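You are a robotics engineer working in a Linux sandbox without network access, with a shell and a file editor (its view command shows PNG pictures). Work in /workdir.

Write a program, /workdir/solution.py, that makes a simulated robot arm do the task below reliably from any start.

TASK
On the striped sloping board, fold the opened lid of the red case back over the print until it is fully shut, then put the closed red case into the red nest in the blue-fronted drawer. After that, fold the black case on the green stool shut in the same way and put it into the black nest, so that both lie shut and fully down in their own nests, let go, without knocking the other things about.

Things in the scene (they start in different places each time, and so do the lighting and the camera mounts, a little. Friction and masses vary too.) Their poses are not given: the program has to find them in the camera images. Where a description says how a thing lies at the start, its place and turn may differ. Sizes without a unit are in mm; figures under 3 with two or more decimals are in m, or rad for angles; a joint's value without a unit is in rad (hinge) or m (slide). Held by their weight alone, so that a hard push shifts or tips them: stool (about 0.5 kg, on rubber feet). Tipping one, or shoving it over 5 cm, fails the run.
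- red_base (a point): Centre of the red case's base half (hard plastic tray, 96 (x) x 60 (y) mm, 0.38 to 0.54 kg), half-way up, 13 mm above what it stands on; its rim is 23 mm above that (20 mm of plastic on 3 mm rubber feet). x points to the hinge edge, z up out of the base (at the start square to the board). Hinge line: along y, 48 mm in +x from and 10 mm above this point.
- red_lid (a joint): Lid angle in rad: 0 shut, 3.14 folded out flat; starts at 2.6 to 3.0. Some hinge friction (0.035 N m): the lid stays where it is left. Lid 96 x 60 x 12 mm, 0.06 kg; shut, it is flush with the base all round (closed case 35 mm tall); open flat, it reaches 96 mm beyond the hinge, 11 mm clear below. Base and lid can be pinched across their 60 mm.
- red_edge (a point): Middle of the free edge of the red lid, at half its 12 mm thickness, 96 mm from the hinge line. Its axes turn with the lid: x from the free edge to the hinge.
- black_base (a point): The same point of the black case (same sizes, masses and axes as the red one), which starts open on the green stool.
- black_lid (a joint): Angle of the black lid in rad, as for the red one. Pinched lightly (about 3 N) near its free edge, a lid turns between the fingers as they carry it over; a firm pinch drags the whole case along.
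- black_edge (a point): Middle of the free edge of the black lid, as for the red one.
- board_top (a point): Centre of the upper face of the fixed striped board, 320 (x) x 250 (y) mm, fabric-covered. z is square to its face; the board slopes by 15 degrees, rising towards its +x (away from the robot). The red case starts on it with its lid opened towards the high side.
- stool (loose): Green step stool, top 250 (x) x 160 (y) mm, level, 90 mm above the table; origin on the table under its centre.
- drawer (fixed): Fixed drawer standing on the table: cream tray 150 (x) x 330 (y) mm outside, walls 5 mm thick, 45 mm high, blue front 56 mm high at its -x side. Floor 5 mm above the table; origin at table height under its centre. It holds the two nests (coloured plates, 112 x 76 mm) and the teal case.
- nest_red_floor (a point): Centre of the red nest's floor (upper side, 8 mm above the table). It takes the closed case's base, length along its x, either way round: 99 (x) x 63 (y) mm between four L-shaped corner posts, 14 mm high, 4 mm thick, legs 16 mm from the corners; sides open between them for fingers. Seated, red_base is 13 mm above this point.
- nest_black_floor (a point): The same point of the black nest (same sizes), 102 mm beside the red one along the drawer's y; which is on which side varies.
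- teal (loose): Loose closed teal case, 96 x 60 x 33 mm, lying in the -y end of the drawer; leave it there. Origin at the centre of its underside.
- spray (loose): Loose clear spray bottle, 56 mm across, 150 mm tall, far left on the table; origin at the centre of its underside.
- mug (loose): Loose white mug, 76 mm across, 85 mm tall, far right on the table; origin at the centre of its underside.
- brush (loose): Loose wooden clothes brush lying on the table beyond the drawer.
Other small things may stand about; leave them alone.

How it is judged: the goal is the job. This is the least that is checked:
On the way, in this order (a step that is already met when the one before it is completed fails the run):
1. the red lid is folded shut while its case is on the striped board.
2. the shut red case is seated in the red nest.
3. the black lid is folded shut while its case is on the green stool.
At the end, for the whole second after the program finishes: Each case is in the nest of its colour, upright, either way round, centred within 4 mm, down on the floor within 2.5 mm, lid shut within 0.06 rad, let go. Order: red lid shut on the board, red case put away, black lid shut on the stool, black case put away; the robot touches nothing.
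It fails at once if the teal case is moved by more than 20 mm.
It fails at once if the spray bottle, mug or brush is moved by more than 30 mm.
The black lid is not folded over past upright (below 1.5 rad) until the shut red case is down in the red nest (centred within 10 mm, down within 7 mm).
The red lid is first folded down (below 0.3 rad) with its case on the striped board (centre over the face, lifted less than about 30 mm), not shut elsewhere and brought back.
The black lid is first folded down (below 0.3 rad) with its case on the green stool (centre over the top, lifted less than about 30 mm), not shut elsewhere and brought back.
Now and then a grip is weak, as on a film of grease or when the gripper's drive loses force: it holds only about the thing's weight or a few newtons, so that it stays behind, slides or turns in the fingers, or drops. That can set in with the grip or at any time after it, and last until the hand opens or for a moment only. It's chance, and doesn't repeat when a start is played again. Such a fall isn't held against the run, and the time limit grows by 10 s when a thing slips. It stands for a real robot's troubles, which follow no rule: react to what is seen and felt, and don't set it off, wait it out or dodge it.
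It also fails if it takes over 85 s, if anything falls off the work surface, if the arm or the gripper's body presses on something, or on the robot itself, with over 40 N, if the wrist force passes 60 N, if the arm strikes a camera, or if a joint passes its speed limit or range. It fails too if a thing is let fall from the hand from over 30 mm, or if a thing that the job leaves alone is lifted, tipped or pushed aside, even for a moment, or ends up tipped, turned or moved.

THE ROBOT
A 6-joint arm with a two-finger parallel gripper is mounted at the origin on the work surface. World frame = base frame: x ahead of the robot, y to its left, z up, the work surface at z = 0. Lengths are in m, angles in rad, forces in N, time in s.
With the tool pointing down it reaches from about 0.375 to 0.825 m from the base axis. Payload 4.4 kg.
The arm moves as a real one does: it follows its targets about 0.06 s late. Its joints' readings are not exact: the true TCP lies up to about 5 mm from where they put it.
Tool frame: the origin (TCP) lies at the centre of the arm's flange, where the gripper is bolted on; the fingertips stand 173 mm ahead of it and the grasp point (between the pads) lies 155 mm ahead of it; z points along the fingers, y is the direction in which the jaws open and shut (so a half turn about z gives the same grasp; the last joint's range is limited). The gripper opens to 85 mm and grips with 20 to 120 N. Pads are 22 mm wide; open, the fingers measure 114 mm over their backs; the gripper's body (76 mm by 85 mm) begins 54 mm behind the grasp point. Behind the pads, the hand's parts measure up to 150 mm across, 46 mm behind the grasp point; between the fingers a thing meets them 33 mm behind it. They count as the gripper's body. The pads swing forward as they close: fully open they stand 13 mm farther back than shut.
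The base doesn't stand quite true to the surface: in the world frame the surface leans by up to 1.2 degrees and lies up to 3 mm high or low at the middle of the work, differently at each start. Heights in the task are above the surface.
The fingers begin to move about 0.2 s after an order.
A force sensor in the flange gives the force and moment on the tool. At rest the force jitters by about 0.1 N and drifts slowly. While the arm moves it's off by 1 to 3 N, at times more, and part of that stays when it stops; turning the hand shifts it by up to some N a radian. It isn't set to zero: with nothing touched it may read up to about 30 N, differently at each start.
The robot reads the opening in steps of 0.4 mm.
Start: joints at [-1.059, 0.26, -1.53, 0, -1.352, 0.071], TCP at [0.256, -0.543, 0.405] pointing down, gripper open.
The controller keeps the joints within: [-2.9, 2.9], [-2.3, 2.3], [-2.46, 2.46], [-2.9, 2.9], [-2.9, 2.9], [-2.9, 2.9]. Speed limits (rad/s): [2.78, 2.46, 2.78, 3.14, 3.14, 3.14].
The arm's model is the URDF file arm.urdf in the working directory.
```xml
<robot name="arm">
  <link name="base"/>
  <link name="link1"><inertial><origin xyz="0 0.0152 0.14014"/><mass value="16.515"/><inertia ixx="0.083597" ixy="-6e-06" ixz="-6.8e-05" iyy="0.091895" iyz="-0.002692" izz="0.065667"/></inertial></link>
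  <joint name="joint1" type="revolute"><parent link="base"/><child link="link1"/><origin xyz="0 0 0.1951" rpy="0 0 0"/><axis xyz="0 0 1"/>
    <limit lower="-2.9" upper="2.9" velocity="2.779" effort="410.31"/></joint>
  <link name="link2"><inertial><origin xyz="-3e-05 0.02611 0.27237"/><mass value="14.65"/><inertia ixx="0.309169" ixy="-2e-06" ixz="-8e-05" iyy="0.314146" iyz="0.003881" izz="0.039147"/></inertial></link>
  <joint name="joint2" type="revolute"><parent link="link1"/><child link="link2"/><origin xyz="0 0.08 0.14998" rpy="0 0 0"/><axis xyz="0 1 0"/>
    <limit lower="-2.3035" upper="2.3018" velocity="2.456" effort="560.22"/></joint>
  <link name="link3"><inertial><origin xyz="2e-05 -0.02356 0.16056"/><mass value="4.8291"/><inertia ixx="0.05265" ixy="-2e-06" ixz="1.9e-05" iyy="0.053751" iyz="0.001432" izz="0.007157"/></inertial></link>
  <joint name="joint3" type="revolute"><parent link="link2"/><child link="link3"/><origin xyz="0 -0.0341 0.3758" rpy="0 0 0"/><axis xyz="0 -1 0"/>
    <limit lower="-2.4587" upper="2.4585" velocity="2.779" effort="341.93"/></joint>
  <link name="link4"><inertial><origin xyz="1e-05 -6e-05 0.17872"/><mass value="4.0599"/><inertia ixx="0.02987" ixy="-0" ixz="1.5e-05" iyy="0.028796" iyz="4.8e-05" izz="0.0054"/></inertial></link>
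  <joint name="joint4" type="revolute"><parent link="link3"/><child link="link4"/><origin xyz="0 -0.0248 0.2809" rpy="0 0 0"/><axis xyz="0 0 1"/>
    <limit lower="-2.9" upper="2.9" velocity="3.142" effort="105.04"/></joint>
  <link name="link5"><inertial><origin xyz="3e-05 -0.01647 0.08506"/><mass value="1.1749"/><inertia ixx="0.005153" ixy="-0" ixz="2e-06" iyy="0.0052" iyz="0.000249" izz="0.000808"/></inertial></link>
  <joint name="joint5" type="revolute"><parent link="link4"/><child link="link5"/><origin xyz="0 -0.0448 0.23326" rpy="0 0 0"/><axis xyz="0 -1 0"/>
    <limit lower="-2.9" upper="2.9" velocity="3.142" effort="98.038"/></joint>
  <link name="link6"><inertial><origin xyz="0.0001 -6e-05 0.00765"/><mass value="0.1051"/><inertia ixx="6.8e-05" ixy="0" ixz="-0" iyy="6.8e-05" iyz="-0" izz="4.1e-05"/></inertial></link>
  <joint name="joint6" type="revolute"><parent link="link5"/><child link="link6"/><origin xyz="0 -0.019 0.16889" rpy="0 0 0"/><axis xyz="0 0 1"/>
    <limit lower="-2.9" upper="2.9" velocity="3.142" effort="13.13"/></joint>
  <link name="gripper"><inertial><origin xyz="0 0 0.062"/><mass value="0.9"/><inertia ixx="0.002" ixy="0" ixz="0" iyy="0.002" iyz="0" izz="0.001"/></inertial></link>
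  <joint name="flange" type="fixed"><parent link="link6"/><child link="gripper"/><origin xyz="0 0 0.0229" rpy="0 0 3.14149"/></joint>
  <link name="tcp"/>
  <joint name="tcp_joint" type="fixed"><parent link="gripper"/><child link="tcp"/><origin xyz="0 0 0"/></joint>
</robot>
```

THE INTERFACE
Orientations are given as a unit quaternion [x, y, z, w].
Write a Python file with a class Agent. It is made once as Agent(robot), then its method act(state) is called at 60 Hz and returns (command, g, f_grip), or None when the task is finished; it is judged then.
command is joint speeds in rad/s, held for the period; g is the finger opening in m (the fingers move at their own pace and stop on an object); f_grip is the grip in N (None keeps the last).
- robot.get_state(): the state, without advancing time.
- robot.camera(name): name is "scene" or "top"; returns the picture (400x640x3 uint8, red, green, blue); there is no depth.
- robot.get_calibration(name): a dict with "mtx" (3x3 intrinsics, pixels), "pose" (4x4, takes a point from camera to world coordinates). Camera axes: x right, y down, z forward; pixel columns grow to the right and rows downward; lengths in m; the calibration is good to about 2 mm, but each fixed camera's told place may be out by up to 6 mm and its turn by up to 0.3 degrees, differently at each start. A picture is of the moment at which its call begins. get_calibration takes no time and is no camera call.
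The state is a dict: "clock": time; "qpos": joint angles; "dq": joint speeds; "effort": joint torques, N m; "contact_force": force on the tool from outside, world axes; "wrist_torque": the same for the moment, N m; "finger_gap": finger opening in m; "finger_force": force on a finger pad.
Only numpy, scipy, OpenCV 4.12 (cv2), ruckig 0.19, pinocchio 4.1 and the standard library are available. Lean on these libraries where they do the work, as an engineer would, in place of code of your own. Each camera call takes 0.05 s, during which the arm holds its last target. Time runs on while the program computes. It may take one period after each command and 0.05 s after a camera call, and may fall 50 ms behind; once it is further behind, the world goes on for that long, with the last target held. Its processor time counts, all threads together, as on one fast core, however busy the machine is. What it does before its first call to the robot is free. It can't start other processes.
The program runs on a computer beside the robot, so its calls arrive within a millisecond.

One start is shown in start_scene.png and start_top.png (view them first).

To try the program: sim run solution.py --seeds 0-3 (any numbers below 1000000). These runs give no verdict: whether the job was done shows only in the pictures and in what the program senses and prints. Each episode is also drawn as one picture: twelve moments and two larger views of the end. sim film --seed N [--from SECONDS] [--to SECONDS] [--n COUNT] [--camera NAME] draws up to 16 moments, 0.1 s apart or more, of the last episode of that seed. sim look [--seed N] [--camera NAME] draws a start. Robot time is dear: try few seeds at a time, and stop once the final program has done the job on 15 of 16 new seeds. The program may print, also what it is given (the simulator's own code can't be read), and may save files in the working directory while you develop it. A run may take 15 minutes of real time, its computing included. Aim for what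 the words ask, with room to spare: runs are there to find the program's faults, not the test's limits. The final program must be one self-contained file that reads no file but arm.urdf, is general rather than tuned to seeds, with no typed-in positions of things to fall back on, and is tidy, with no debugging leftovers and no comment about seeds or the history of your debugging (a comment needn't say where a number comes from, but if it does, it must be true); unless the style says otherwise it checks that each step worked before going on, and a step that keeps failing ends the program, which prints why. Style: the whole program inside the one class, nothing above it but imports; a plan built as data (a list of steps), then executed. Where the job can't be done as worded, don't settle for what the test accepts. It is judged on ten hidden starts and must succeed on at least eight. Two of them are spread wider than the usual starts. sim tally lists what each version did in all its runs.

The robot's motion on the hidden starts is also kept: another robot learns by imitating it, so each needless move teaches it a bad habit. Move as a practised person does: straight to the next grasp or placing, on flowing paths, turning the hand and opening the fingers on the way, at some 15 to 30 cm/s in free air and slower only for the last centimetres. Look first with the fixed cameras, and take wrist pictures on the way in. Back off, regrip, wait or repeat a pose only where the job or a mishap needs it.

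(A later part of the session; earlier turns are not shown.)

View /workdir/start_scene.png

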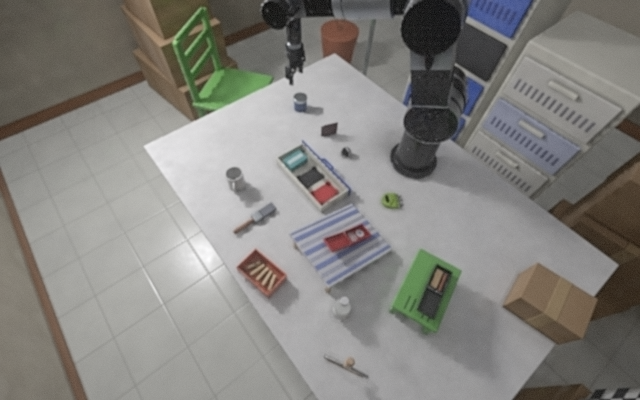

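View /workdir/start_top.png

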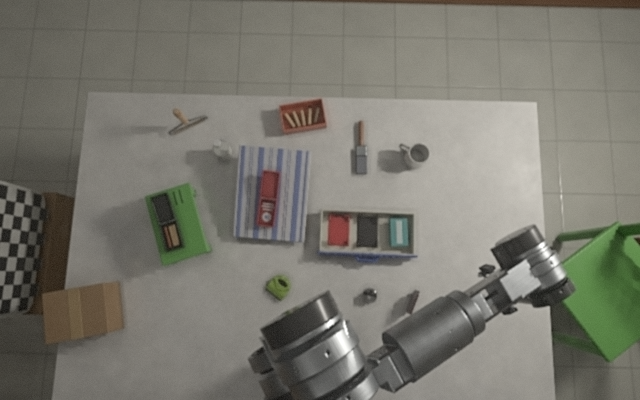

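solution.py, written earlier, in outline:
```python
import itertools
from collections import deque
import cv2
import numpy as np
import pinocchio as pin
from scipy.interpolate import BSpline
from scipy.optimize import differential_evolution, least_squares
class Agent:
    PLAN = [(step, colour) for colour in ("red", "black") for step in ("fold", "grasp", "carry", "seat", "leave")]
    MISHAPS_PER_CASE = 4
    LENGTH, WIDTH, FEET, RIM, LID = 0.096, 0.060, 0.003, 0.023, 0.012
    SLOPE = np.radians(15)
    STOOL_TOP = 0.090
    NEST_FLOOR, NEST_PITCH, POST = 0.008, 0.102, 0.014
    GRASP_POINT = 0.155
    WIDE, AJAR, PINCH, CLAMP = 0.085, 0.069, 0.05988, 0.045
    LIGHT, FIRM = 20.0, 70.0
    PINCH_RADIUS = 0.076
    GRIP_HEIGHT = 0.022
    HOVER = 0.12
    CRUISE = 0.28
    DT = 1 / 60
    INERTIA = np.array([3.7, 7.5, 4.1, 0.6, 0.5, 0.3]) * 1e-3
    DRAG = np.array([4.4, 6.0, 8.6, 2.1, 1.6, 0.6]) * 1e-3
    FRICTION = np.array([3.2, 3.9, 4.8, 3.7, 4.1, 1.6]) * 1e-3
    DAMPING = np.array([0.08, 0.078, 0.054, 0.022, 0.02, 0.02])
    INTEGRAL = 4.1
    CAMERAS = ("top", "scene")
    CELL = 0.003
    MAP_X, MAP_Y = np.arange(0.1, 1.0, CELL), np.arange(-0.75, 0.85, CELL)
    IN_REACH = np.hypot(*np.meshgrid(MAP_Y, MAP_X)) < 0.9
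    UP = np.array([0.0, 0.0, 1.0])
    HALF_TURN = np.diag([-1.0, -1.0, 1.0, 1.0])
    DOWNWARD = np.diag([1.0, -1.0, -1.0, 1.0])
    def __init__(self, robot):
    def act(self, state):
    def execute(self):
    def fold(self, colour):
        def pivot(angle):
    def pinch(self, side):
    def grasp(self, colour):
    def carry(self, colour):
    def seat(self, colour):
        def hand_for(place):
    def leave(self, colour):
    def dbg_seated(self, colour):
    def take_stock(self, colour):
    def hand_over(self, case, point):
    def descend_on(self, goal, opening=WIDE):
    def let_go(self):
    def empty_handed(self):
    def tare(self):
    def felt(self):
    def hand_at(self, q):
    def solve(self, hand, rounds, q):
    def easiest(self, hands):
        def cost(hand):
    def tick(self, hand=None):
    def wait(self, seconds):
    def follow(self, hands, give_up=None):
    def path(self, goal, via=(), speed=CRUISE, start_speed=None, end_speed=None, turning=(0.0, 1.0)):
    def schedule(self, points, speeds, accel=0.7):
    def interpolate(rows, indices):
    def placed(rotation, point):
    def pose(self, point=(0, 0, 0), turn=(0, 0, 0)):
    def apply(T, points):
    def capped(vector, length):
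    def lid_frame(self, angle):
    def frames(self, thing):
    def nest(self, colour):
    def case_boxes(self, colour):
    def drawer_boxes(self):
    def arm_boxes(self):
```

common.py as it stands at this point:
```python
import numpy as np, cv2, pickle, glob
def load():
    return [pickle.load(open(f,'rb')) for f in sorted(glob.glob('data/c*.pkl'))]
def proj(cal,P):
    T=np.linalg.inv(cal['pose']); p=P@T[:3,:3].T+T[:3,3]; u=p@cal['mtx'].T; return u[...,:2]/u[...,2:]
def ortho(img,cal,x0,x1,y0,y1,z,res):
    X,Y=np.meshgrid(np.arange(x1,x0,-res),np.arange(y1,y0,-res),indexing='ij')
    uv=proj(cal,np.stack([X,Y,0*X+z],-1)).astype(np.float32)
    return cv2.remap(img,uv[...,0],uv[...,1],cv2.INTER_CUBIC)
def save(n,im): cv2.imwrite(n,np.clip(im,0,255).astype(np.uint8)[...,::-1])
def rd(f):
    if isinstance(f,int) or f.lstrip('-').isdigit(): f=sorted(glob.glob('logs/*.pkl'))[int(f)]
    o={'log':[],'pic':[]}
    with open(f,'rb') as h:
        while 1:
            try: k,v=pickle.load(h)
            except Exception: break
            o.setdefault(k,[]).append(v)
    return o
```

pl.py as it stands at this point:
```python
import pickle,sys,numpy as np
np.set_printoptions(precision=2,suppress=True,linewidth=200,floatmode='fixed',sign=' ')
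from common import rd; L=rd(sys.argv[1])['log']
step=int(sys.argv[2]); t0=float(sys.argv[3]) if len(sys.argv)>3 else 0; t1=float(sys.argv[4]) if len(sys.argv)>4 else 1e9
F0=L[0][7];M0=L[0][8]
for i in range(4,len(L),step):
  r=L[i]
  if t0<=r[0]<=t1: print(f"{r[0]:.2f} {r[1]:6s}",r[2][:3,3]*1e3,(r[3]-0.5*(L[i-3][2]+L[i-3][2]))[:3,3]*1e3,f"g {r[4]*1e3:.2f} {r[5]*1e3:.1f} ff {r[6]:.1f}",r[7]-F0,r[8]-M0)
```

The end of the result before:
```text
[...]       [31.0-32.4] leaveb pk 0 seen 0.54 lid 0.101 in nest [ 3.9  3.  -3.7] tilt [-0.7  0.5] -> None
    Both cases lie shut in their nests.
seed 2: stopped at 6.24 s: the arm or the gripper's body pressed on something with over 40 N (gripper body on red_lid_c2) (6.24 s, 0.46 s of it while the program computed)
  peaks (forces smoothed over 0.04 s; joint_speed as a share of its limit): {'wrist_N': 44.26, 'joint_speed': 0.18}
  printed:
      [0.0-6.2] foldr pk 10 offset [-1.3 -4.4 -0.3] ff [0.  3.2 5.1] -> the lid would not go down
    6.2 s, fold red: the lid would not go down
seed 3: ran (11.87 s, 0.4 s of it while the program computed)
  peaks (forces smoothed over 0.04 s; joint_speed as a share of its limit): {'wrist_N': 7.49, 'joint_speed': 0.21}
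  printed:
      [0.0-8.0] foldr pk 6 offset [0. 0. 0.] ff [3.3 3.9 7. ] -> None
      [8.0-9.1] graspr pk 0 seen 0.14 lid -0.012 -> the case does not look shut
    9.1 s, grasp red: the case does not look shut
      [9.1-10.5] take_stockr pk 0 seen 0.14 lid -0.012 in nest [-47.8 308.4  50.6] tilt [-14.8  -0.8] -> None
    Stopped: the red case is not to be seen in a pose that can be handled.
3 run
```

```bash
cd /workdir; sed -i 's/; *from common import rd//' pl.py; sed -i 's/r\[7\]-F0,r\[8\]-M0)/r[11][0],r[11][1],r[12]*1e3 if "seat" in r[1] else "")/' pl.py
python3 pl.py -2 4 3.6 7; echo; python3 pl.py -3 4 12.9 14.8;echo;  python3 pl.py -3 4 28.9 31.1
cat > ov.py <<'E'
# overlay of fits for a log
from common import *
from solution import Agent
import sys
def tiles(f,S=6,W=28):
    f=sorted(glob.glob('logs/*.pkl'))[int(f)]
    a=Agent.__new__(Agent); out=[]; im=None
    with open(f,'rb') as h:
        while 1:
            try: k,v=pickle.load(h)
            except Exception: break
            if k=='pic': im=v[2]
            if k=='fit' and len(v[3])==1:
                a.cameras=v[5]; th=v[3][0]; o=[]
                for n in a.CAMERAS:
                    c=a.project(n,a.apply(th['pose'],[0,0,0.02])).astype(int)
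                    pad=cv2.copyMakeBorder(im[n],W,W,W,W,0)
                    cr=cv2.resize(pad[c[1]:c[1]+2*W,c[0]:c[0]+2*W],None,fx=S,fy=S,interpolation=cv2.INTER_CUBIC)*1.2
                    e=a.find_edges(th,n,im[n].astype(np.float32),1.5)
                    for p,ok in zip((a.project(n,e['world'])-c+W+0.5)*S-0.5,e['close']): cv2.circle(cr,tuple(np.round(p).astype(int)),1,(255,255,0) if ok else (0,0,255),-1)
                    o.append(cr)
                t=np.vstack(o); cv2.putText(t,f'{v[0]} {v[1]:.1f}',(5,20),0,0.6,(0,255,0),2); out.append(t)
    return out
T=sum((tiles(f) for f in sys.argv[1:]),[])
while len(T)>6 and len(T)%6: T.append(T[0]*0)
save('t.png',np.vstack([np.hstack(T[i:i+6]) for i in range(0,len(T),6)]))
E
python3 ov.py -3 -1
```

View /workdir/t.png

```text
3.62 foldr  [588.10 -22.21 157.32] [-0.23  0.13  1.25] g 85.00 85.1 ff 0.0 [-0.54  0.06 -1.81] [ 0.02  0.01 -0.02] 
3.69 foldr  [588.18 -21.96 152.66] [ 0.16  0.07  1.08] g 85.00 85.1 ff 0.0 [-0.44  0.00 -1.09] [-0.00  0.02 -0.01] 
3.76 foldr  [588.25 -21.71 148.00] [ 0.55 -0.03  1.51] g 85.00 85.1 ff 0.0 [-0.49  0.37 -1.08] [-0.02  0.00 -0.01] 
3.83 foldr  [588.32 -21.48 143.81] [ 0.71 -0.16  1.88] g 85.00 85.1 ff 0.0 [-0.42  0.78 -0.94] [-0.01 -0.00 -0.01] 
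3.89 foldr  [588.36 -21.36 141.61] [ 0.54 -0.21  1.67] g 85.00 85.1 ff 0.0 [-0.27  0.60 -1.29] [ 0.00  0.01 -0.01] 
3.96 foldr  [588.36 -21.34 141.25] [ 0.33 -0.27  0.94] g 85.00 85.1 ff 0.0 [-0.08  0.59 -1.57] [-0.00  0.01 -0.01] 
4.03 foldr  [588.36 -21.34 141.25] [ 0.34 -0.03  0.57] g 81.00 85.1 ff 0.0 [ 0.18 -0.30 -0.04] [ 0.01  0.01  0.01] 
4.09 foldr  [588.36 -21.34 141.25] [ 0.39  0.13  0.55] g 77.00 85.1 ff 0.0 [ 0.25 -0.48  0.33] [-0.00  0.02  0.01] 
4.16 foldr  [588.36 -21.34 141.25] [ 0.40  0.12  0.54] g 73.00 85.1 ff 0.0 [-0.02 -0.38  0.41] [-0.01 -0.01  0.01] 
4.22 foldr  [588.36 -21.34 141.25] [ 0.39  0.12  0.53] g 69.00 82.4 ff 0.0 [ 0.20 -0.30  0.26] [-0.00 -0.01  0.02] 
4.29 foldr  [588.36 -21.34 141.25] [ 0.42  0.11  0.56] g 65.00 78.6 ff 0.0 [ 0.16 -0.34  0.08] [-0.00  0.00  0.01] 
4.36 foldr  [588.36 -21.34 141.25] [ 0.40  0.13  0.55] g 61.00 74.3 ff 0.0 [ 0.25 -0.42  0.25] [ 0.00  0.00  0.01] 
4.42 foldr  [588.36 -21.34 141.25] [ 0.41  0.10  0.54] g 59.88 70.4 ff 0.2 [ 0.02 -0.60  0.66] [-0.05 -0.00  0.01] 
4.49 foldr  [587.69 -23.57 141.11] [ 0.53  0.65  0.54] g 59.88 66.6 ff 0.3 [ 0.29 -0.34  0.91] [-0.08 -0.02  0.01] 
4.56 foldr  [587.03 -25.77 140.98] [ 0.55  1.67  0.18] g 59.88 62.3 ff 0.0 [ 0.11 -0.04  0.57] [ 0.02 -0.00  0.01] 
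4.62 foldr  [587.03 -25.77 140.98] [ 0.23  1.10 -0.24] g 59.88 60.0 ff 2.9 [ 0.31 -0.04  0.52] [ 0.19 -0.09 -0.08] 
4.69 foldr  [586.84 -25.73 141.27] [ 0.05  0.34 -0.27] g 59.88 60.0 ff 4.1 [-0.59  1.48 -0.99] [ 0.44  0.10 -0.14] 
4.76 foldr  [586.08 -25.57 142.39] [ 0.23  0.18 -0.24] g 59.88 60.0 ff 3.9 [-1.33  0.93 -2.57] [ 0.18  0.23 -0.07] 
4.83 foldr  [584.34 -25.19 144.84] [ 0.85 -0.04 -0.43] g 59.88 60.0 ff 3.7 [-0.67  1.02 -3.26] [ 0.08  0.17 -0.05] 
4.89 foldr  [581.34 -24.51 148.63] [ 0.92 -0.42 -0.65] g 59.88 60.0 ff 4.4 [ 0.88  0.04 -2.13] [ 0.10 -0.12 -0.10] 
4.96 foldr  [577.01 -23.48 153.35] [ 1.28 -0.60 -0.74] g 59.88 60.0 ff 4.6 [ 0.71  0.05 -2.28] [ 0.08 -0.17 -0.09] 
5.03 foldr  [571.74 -22.18 158.17] [ 1.73 -0.76 -0.62] g 59.88 60.0 ff 5.0 [ 0.99  0.21 -2.59] [ 0.13 -0.20 -0.12] 
5.09 foldr  [566.00 -20.70 162.48] [ 1.99 -0.82 -0.24] g 59.88 60.0 ff 4.3 [ 0.97  0.03 -2.24] [ 0.05 -0.18 -0.06] 
5.16 foldr  [559.90 -19.08 166.21] [ 2.12 -0.68  0.10] g 59.88 60.0 ff 3.2 [ 0.22 -0.46 -1.30] [ 0.03 -0.11 -0.02] 
5.22 foldr  [553.49 -17.34 169.32] [ 2.18 -0.59  0.23] g 59.88 60.0 ff 3.2 [ 0.35 -0.65 -2.12] [-0.03 -0.09 -0.01] 
5.29 foldr  [546.84 -15.48 171.77] [ 2.23 -0.57  0.20] g 59.88 60.0 ff 3.3 [ 1.05 -0.66 -0.85] [-0.09 -0.20 -0.00] 
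5.36 foldr  [540.00 -13.52 173.55] [ 2.24 -0.55  0.15] g 59.88 60.0 ff 3.3 [ 0.77 -0.48 -1.08] [-0.05 -0.18 -0.01] 
5.42 foldr  [533.05 -11.49 174.64] [ 2.17 -0.54  0.13] g 59.88 60.0 ff 3.3 [ 0.44  0.14 -1.36] [-0.03 -0.15  0.01] 
5.49 foldr  [526.03  -9.40 175.04] [ 2.05 -0.52  0.20] g 59.88 60.0 ff 3.3 [ 0.75 -0.56 -1.49] [-0.06 -0.16  0.00] 
5.56 foldr  [519.02  -7.27 174.72] [ 1.57 -0.49  0.34] g 59.88 60.0 ff 3.2 [ 0.07 -0.28 -1.07] [-0.04 -0.16 -0.00] 
5.62 foldr  [512.09  -5.12 173.71] [ 1.73 -0.50  0.58] g 59.88 60.0 ff 3.2 [ 0.54 -0.48 -1.37] [-0.07 -0.13  0.01] 
5.69 foldr  [505.29  -2.97 172.01] [ 1.89 -0.49  0.85] g 59.88 60.0 ff 3.2 [ 1.05 -0.59 -1.61] [-0.06 -0.13  0.01] 
5.76 foldr  [498.69  -0.84 169.62] [ 1.83 -0.49  1.10] g 59.88 60.0 ff 3.2 [ 0.99 -0.79 -1.19] [-0.07 -0.13  0.02] 
5.83 foldr  [ 492.36    1.25  166.59] [ 1.79 -0.48  1.33] g 59.88 60.0 ff 3.2 [ 0.67 -0.53 -1.54] [-0.05 -0.13  0.02] 
5.89 foldr  [ 486.34    3.28  162.93] [ 1.87 -0.51  1.51] g 59.88 60.0 ff 3.2 [ 0.60 -1.02 -1.17] [-0.05 -0.08  0.01] 
5.96 foldr  [ 480.69    5.23  158.68] [ 2.16 -0.55  1.71] g 59.88 60.0 ff 3.9 [ 0.74 -0.82  2.77] [-0.07 -0.21 -0.00] 
6.03 foldr  [ 475.48    7.08  153.88] [ 2.38 -0.57  2.00] g 59.88 60.0 ff 3.9 [ 1.31 -2.16  7.26] [-0.33 -0.27  0.00] 
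6.09 foldr  [ 470.73    8.82  148.56] [ 2.23 -0.62  2.36] g 59.88 60.0 ff 3.7 [ 0.25 -2.24  7.38] [-0.31 -0.19 -0.01] 
6.16 foldr  [ 466.51   10.43  142.79] [ 2.09 -0.68  2.57] g 59.88 60.0 ff 3.2 [ 0.26 -2.03  6.17] [-0.30 -0.12 -0.02] 
6.22 take_stockr [ 464.61   11.19  139.75] [ 2.35 -0.77  3.13] g 69.00 60.0 ff 1.2 [ 0.00  0.00  0.00] [ 0.00  0.00  0.00]
```

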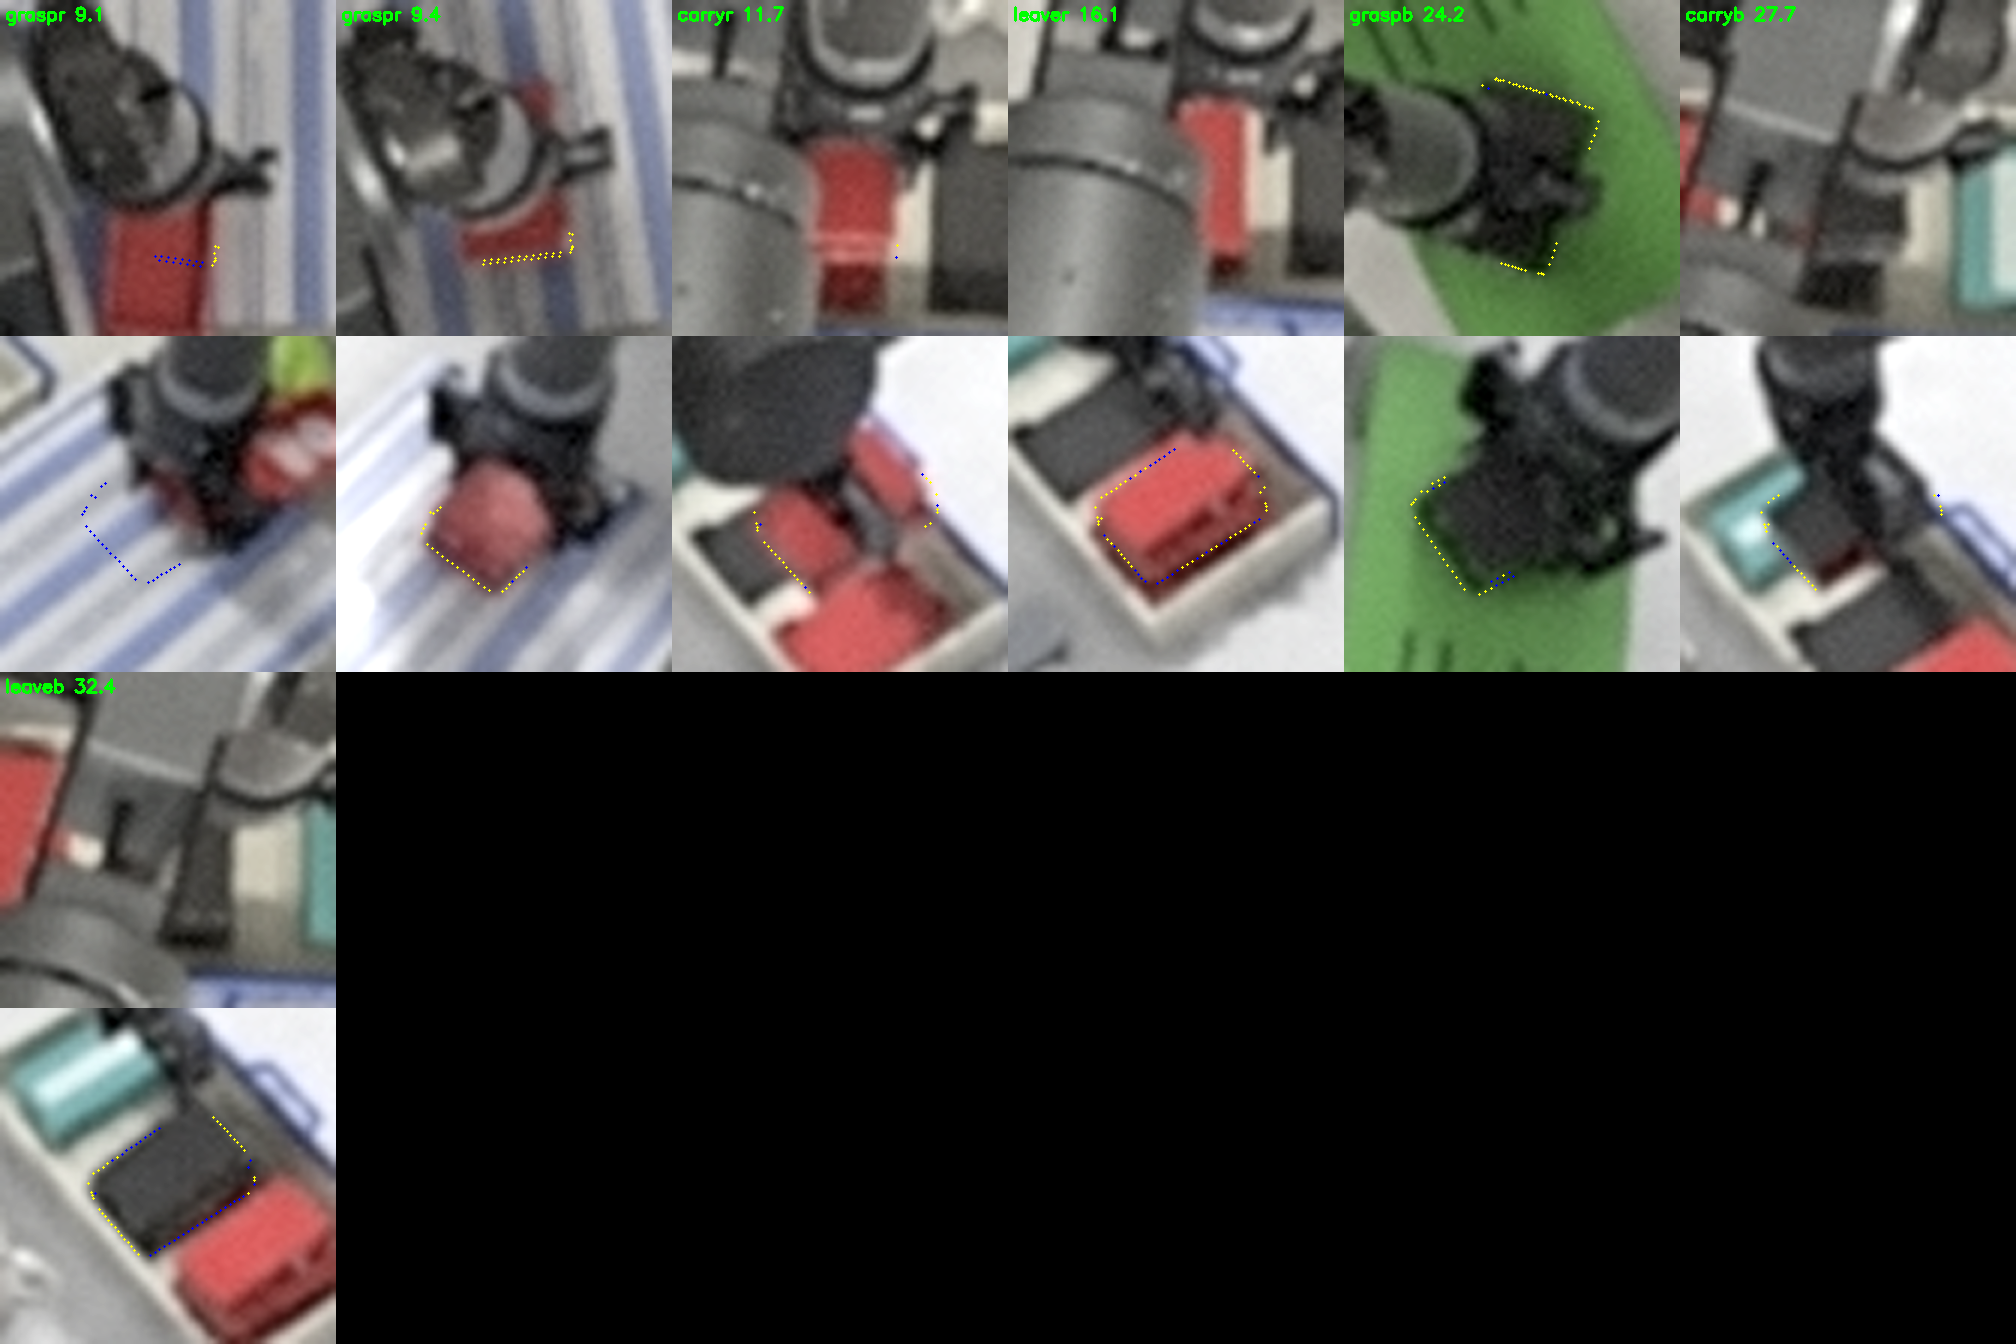

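```bash
cd /workdir; python3 pl.py -1 4 12.9 14.8 | cut -c1-12,35-56,78-;echo;  python3 pl.py -1 4 28.9 31.1| cut -c1-12,35-56,78-
```

```text
12.93 seatr .35] [ 0.19 -0.29  0.4.1 [ 0.00  0.00  0.00] [ 0.00  0.00  0.00] [  4.36   6.89  21.80]
13.00 seatr .55] [ 0.35 -0.07  0.4.1 [ 0.00  0.00  0.00] [ 0.00  0.00  0.00] [  4.11   6.46  21.00]
13.07 seatr .75] [ 0.59  0.35  0.6.1 [-0.10  0.10  0.04] [ 0.00  0.00 -0.01] [  3.86   6.02  20.20]
13.13 seatr .95] [ 0.74  0.52  0.7.1 [ 0.04  0.31  0.14] [ 0.00 -0.02 -0.01] [  3.62   5.65  19.40]
13.20 seatr .15] [ 0.74  0.37  0.8.1 [-0.22  0.21  0.04] [-0.00  0.01 -0.01] [  3.37   5.24  18.60]
13.27 seatr .35] [ 0.67  0.19  0.8.1 [ 0.27  0.63 -0.04] [-0.01  0.01 -0.02] [  3.13   4.85  17.80]
13.33 seatr .55] [ 0.60  0.07  0.8.1 [ 0.14  0.48 -0.03] [-0.01 -0.00 -0.01] [  2.89   4.49  17.00]
13.40 seatr .74] [ 0.56  0.12  0.7.1 [ 0.00  0.26 -0.07] [-0.01  0.00 -0.01] [  2.65   4.11  16.20]
13.47 seatr .94] [ 0.53  0.23  0.6.1 [ 0.09  0.09  0.07] [-0.01 -0.00 -0.01] [  2.40   3.69  15.40]
13.53 seatr .14] [ 0.47 -0.04  0.6.1 [ 0.01  0.38  0.15] [-0.01  0.00 -0.00] [  2.15   3.34  14.60]
13.60 seatr .34] [ 0.50 -0.07  0.7.2 [ 0.23  0.72  1.33] [ 0.17  0.05 -0.06] [  1.91   2.90  13.80]
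13.67 seatr .54] [ 0.62 -0.02  0.7.1 [ 0.60 -0.20  0.16] [-0.09 -0.02  0.03] [  1.68   2.48  13.00]
13.73 seatr .74] [ 0.62  0.03  0.8.4 [ 0.37  1.04  2.17] [ 0.22 -0.10  0.01] [  1.44   2.04  12.20]
13.80 seatr .94] [ 0.77  0.16  1.0.1 [ 1.90  4.56  9.15] [ 0.89 -0.16 -0.09] [  1.19   1.61  11.40]
13.87 seatr .65] [ 1.02  0.37  1.4.9 [  2.51   8.46  17.93] [ 1.67  0.19 -0.29] [  0.95   1.44  11.12]
13.93 seatr .60] [ 1.26  0.36  1.4.3 [  2.69   8.25  22.01] [ 1.71  0.31 -0.35] [  0.70   1.55  11.07]
14.00 seatr .60] [ 1.45  0.26  1.3.8 [  4.43   7.67  27.52] [ 1.77  0.22 -0.36] [  0.45   1.56  11.07]
14.07 seatr .60] [ 1.69  0.25  1.3.4 [  4.44   7.44  23.12] [ 1.66  0.09 -0.36] [  0.20   1.55  11.07]
14.13 seatr .60] [ 1.89  0.25  1.4.2 [  5.83   7.16  20.71] [ 1.60 -0.24 -0.38] [-0.04  1.51 11.07]
14.20 seatr .55] [ 2.07  0.30  1.4.1 [  7.58   6.81  19.32] [ 1.51 -0.54 -0.43] [-0.16  1.43 11.02]
14.27 seatr .36] [ 2.12  0.40  1.5.2 [  7.74   6.86  20.51] [ 1.55 -0.56 -0.44] [-0.23  1.33 10.83]
14.33 seatr .36] [ 2.20  0.48  1.6.3 [  7.48   6.61  21.45] [ 1.54 -0.49 -0.44] [-0.30  1.24 10.83]
14.40 seatr .36] [ 2.30  0.58  1.6.4 [  7.61   6.77  22.32] [ 1.58 -0.49 -0.45] [-0.37  1.13 10.83]
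14.47 seatr .36] [ 2.36  0.67  1.6.5 [  7.86   6.72  23.71] [ 1.58 -0.50 -0.46] [-0.42  1.03 10.83]
14.53 seatr .36] [ 2.41  0.75  1.6.5 [  8.01   6.58  23.84] [ 1.57 -0.51 -0.49] [-0.46  0.93 10.83]
14.60 seatr .36] [ 2.42  0.87  1.5.6 [  8.33   7.78  23.99] [ 1.78 -0.54 -0.53] [-0.49  0.86 10.83]
14.67 seatr .36] [ 2.43  0.76  1.5.6 [  9.21  10.34  24.50] [ 2.33 -0.69 -0.63] [-0.46  1.03 10.83]
14.73 leaver.36] [ 2.36  0.57  1.5.6 [ 0.00  0.00  0.00] [ 0.00  0.00  0.00] 
14.80 leaver.36] [ 2.35  0.55  1.5.6 [ 0.00  0.00  0.00] [ 0.00  0.00  0.00] 

28.90 seatb .85] [ 0.18 -0.22  0.3.0 [ 0.00  0.00  0.00] [ 0.00  0.00  0.00] [  4.24   7.60  21.40]
28.97 seatb .05] [ 0.55  0.20  0.5.0 [ 0.00  0.00  0.00] [ 0.00  0.00  0.00] [  3.99   7.09  20.60]
29.03 seatb .24] [ 0.71  0.27  0.7.0 [ 0.25  0.02  0.28] [ 0.00 -0.01 -0.01] [  3.75   6.59  19.80]
29.10 seatb .44] [ 0.68  0.03  0.8.9 [ 0.12 -0.09 -0.03] [-0.01  0.00  0.01] [  3.51   6.09  19.00]
29.17 seatb .64] [ 0.62 -0.20  0.9.0 [ 0.09  0.08  0.00] [-0.03 -0.00  0.01] [  3.28   5.60  18.20]
29.23 seatb .84] [ 0.54 -0.28  0.9.0 [-0.22 -0.21 -0.07] [-0.01  0.01  0.01] [  3.03   5.09  17.40]
29.30 seatb .04] [ 0.49 -0.26  0.8.0 [-0.28 -0.09 -0.02] [-0.01 -0.00  0.01] [  2.78   4.58  16.60]
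29.37 seatb .24] [ 0.44 -0.20  0.7.0 [-0.27 -0.11  0.02] [-0.02 -0.01 -0.01] [  2.53   4.07  15.80]
29.43 seatb .43] [ 0.47 -0.15  0.7.0 [-0.01 -0.01  0.01] [-0.01 -0.00  0.02] [  2.28   3.57  15.00]
29.50 seatb .63] [ 0.50 -0.11  0.7.0 [-0.09  0.03  0.15] [-0.02 -0.00  0.00] [  2.03   3.06  14.20]
29.57 seatb .83] [ 0.51 -0.10  0.7.0 [ 0.20 -0.06  0.17] [-0.01  0.00  0.01] [  1.79   2.55  13.40]
29.63 seatb .03] [ 0.51 -0.09  0.7.0 [ 0.18 -0.35  0.09] [-0.03  0.00 -0.00] [  1.55   2.05  12.60]
29.70 seatb .23] [ 0.52 -0.07  0.7.0 [ 0.15 -0.07 -0.17] [-0.01  0.01 -0.00] [  1.32   1.54  11.80]
29.77 seatb .43] [ 0.52 -0.10  0.8.0 [-0.21 -0.21  0.04] [-0.01  0.01  0.01] [  1.07   1.03  11.00]
29.83 seatb .62] [ 0.54 -0.09  0.8.0 [-0.21 -0.16 -0.09] [-0.01  0.01 -0.00] [  0.83   0.53  10.20]
29.90 seatb .82] [ 0.52 -0.08  0.7.0 [ 0.01 -0.06 -0.09] [-0.01 -0.00  0.00] [ 0.58  0.02  9.40]
29.97 seatb .02] [ 0.53 -0.07  0.7.0 [ 0.18  0.05  0.06] [-0.00  0.00  0.01] [ 0.34 -0.49  8.60]
30.03 seatb .23] [ 0.52 -0.09  0.8.0 [-0.11 -0.07  0.08] [-0.01 -0.02  0.01] [ 0.09 -1.00  7.80]
30.10 seatb .64] [ 0.66  0.25  0.7.5 [-0.27  0.27  5.14] [-0.01 -0.27  0.02] [-0.16 -1.50  7.17]
30.17 seatb .90] [ 0.26 -0.44  0.7.2 [-1.19  0.34  0.20] [ 0.09  0.17  0.03] [-0.38 -1.89  6.37]
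30.23 seatb .15] [ 0.01 -0.82  0.7.2 [ 0.04  0.01  0.12] [-0.01 -0.01  0.01] [-0.63 -2.40  5.57]
30.30 seatb .39] [ 0.08 -0.16  0.5.2 [ 0.02  0.02  0.03] [ 0.02 -0.03  0.01] [-0.88 -2.91  4.77]
30.37 seatb .64] [ 0.04  0.26  0.3.2 [ 0.41 -0.04  0.11] [ 0.05 -0.04  0.00] [-1.12 -3.41  3.97]
30.43 seatb .88] [-0.13  0.38  0.1.2 [ 0.76  0.45  0.22] [ 0.14 -0.07 -0.02] [-1.12 -3.41  3.17]
30.50 seatb .09] [-0.28  0.34  0.0.2 [ 0.32  0.57 -0.07] [ 0.11 -0.04 -0.00] [-1.12 -3.41  2.37]
30.57 seatb .29] [-0.53  0.44  0.0.2 [ 0.14  0.14 -0.11] [ 0.09 -0.06  0.00] [-1.12 -3.41  1.57]
30.63 seatb .49] [-0.16  0.30  0.2.2 [ 0.00  0.12  0.39] [ 0.15 -0.01 -0.04] [-1.12 -3.41  0.77]
30.70 seatb .69] [ 0.08  0.21  0.3.3 [ 0.09  2.20  1.14] [ 0.39 -0.00 -0.09] [-1.12 -3.41 -0.03]
30.77 seatb .89] [ 0.14  0.19  0.4.3 [-0.34  2.42  1.26] [ 0.47  0.02 -0.12] [-1.12 -3.41 -0.83]
30.83 seatb .09] [ 0.18  0.17  0.5.3 [ 0.15  2.41  1.84] [ 0.52  0.02 -0.14] [-1.12 -3.41 -1.63]
30.90 seatb .29] [ 0.22  0.17  0.5.3 [ 0.09  2.85  2.13] [ 0.58  0.04 -0.14] [-1.12 -3.41 -2.43]
30.97 seatb .69] [ 0.30  0.11  0.7.2 [-0.63  4.41 15.01] [ 1.11  0.34 -0.19] [-1.12 -3.41 -3.03]
31.03 leaveb.69] [ 0.29  0.11  1.0.2 [ 0.00  0.00  0.00] [ 0.00  0.00  0.00] 
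31.10 leaveb.69] [ 0.29  0.10  1.0.2 [ 0.00  0.00  0.00] [ 0.00  0.00  0.00]
```

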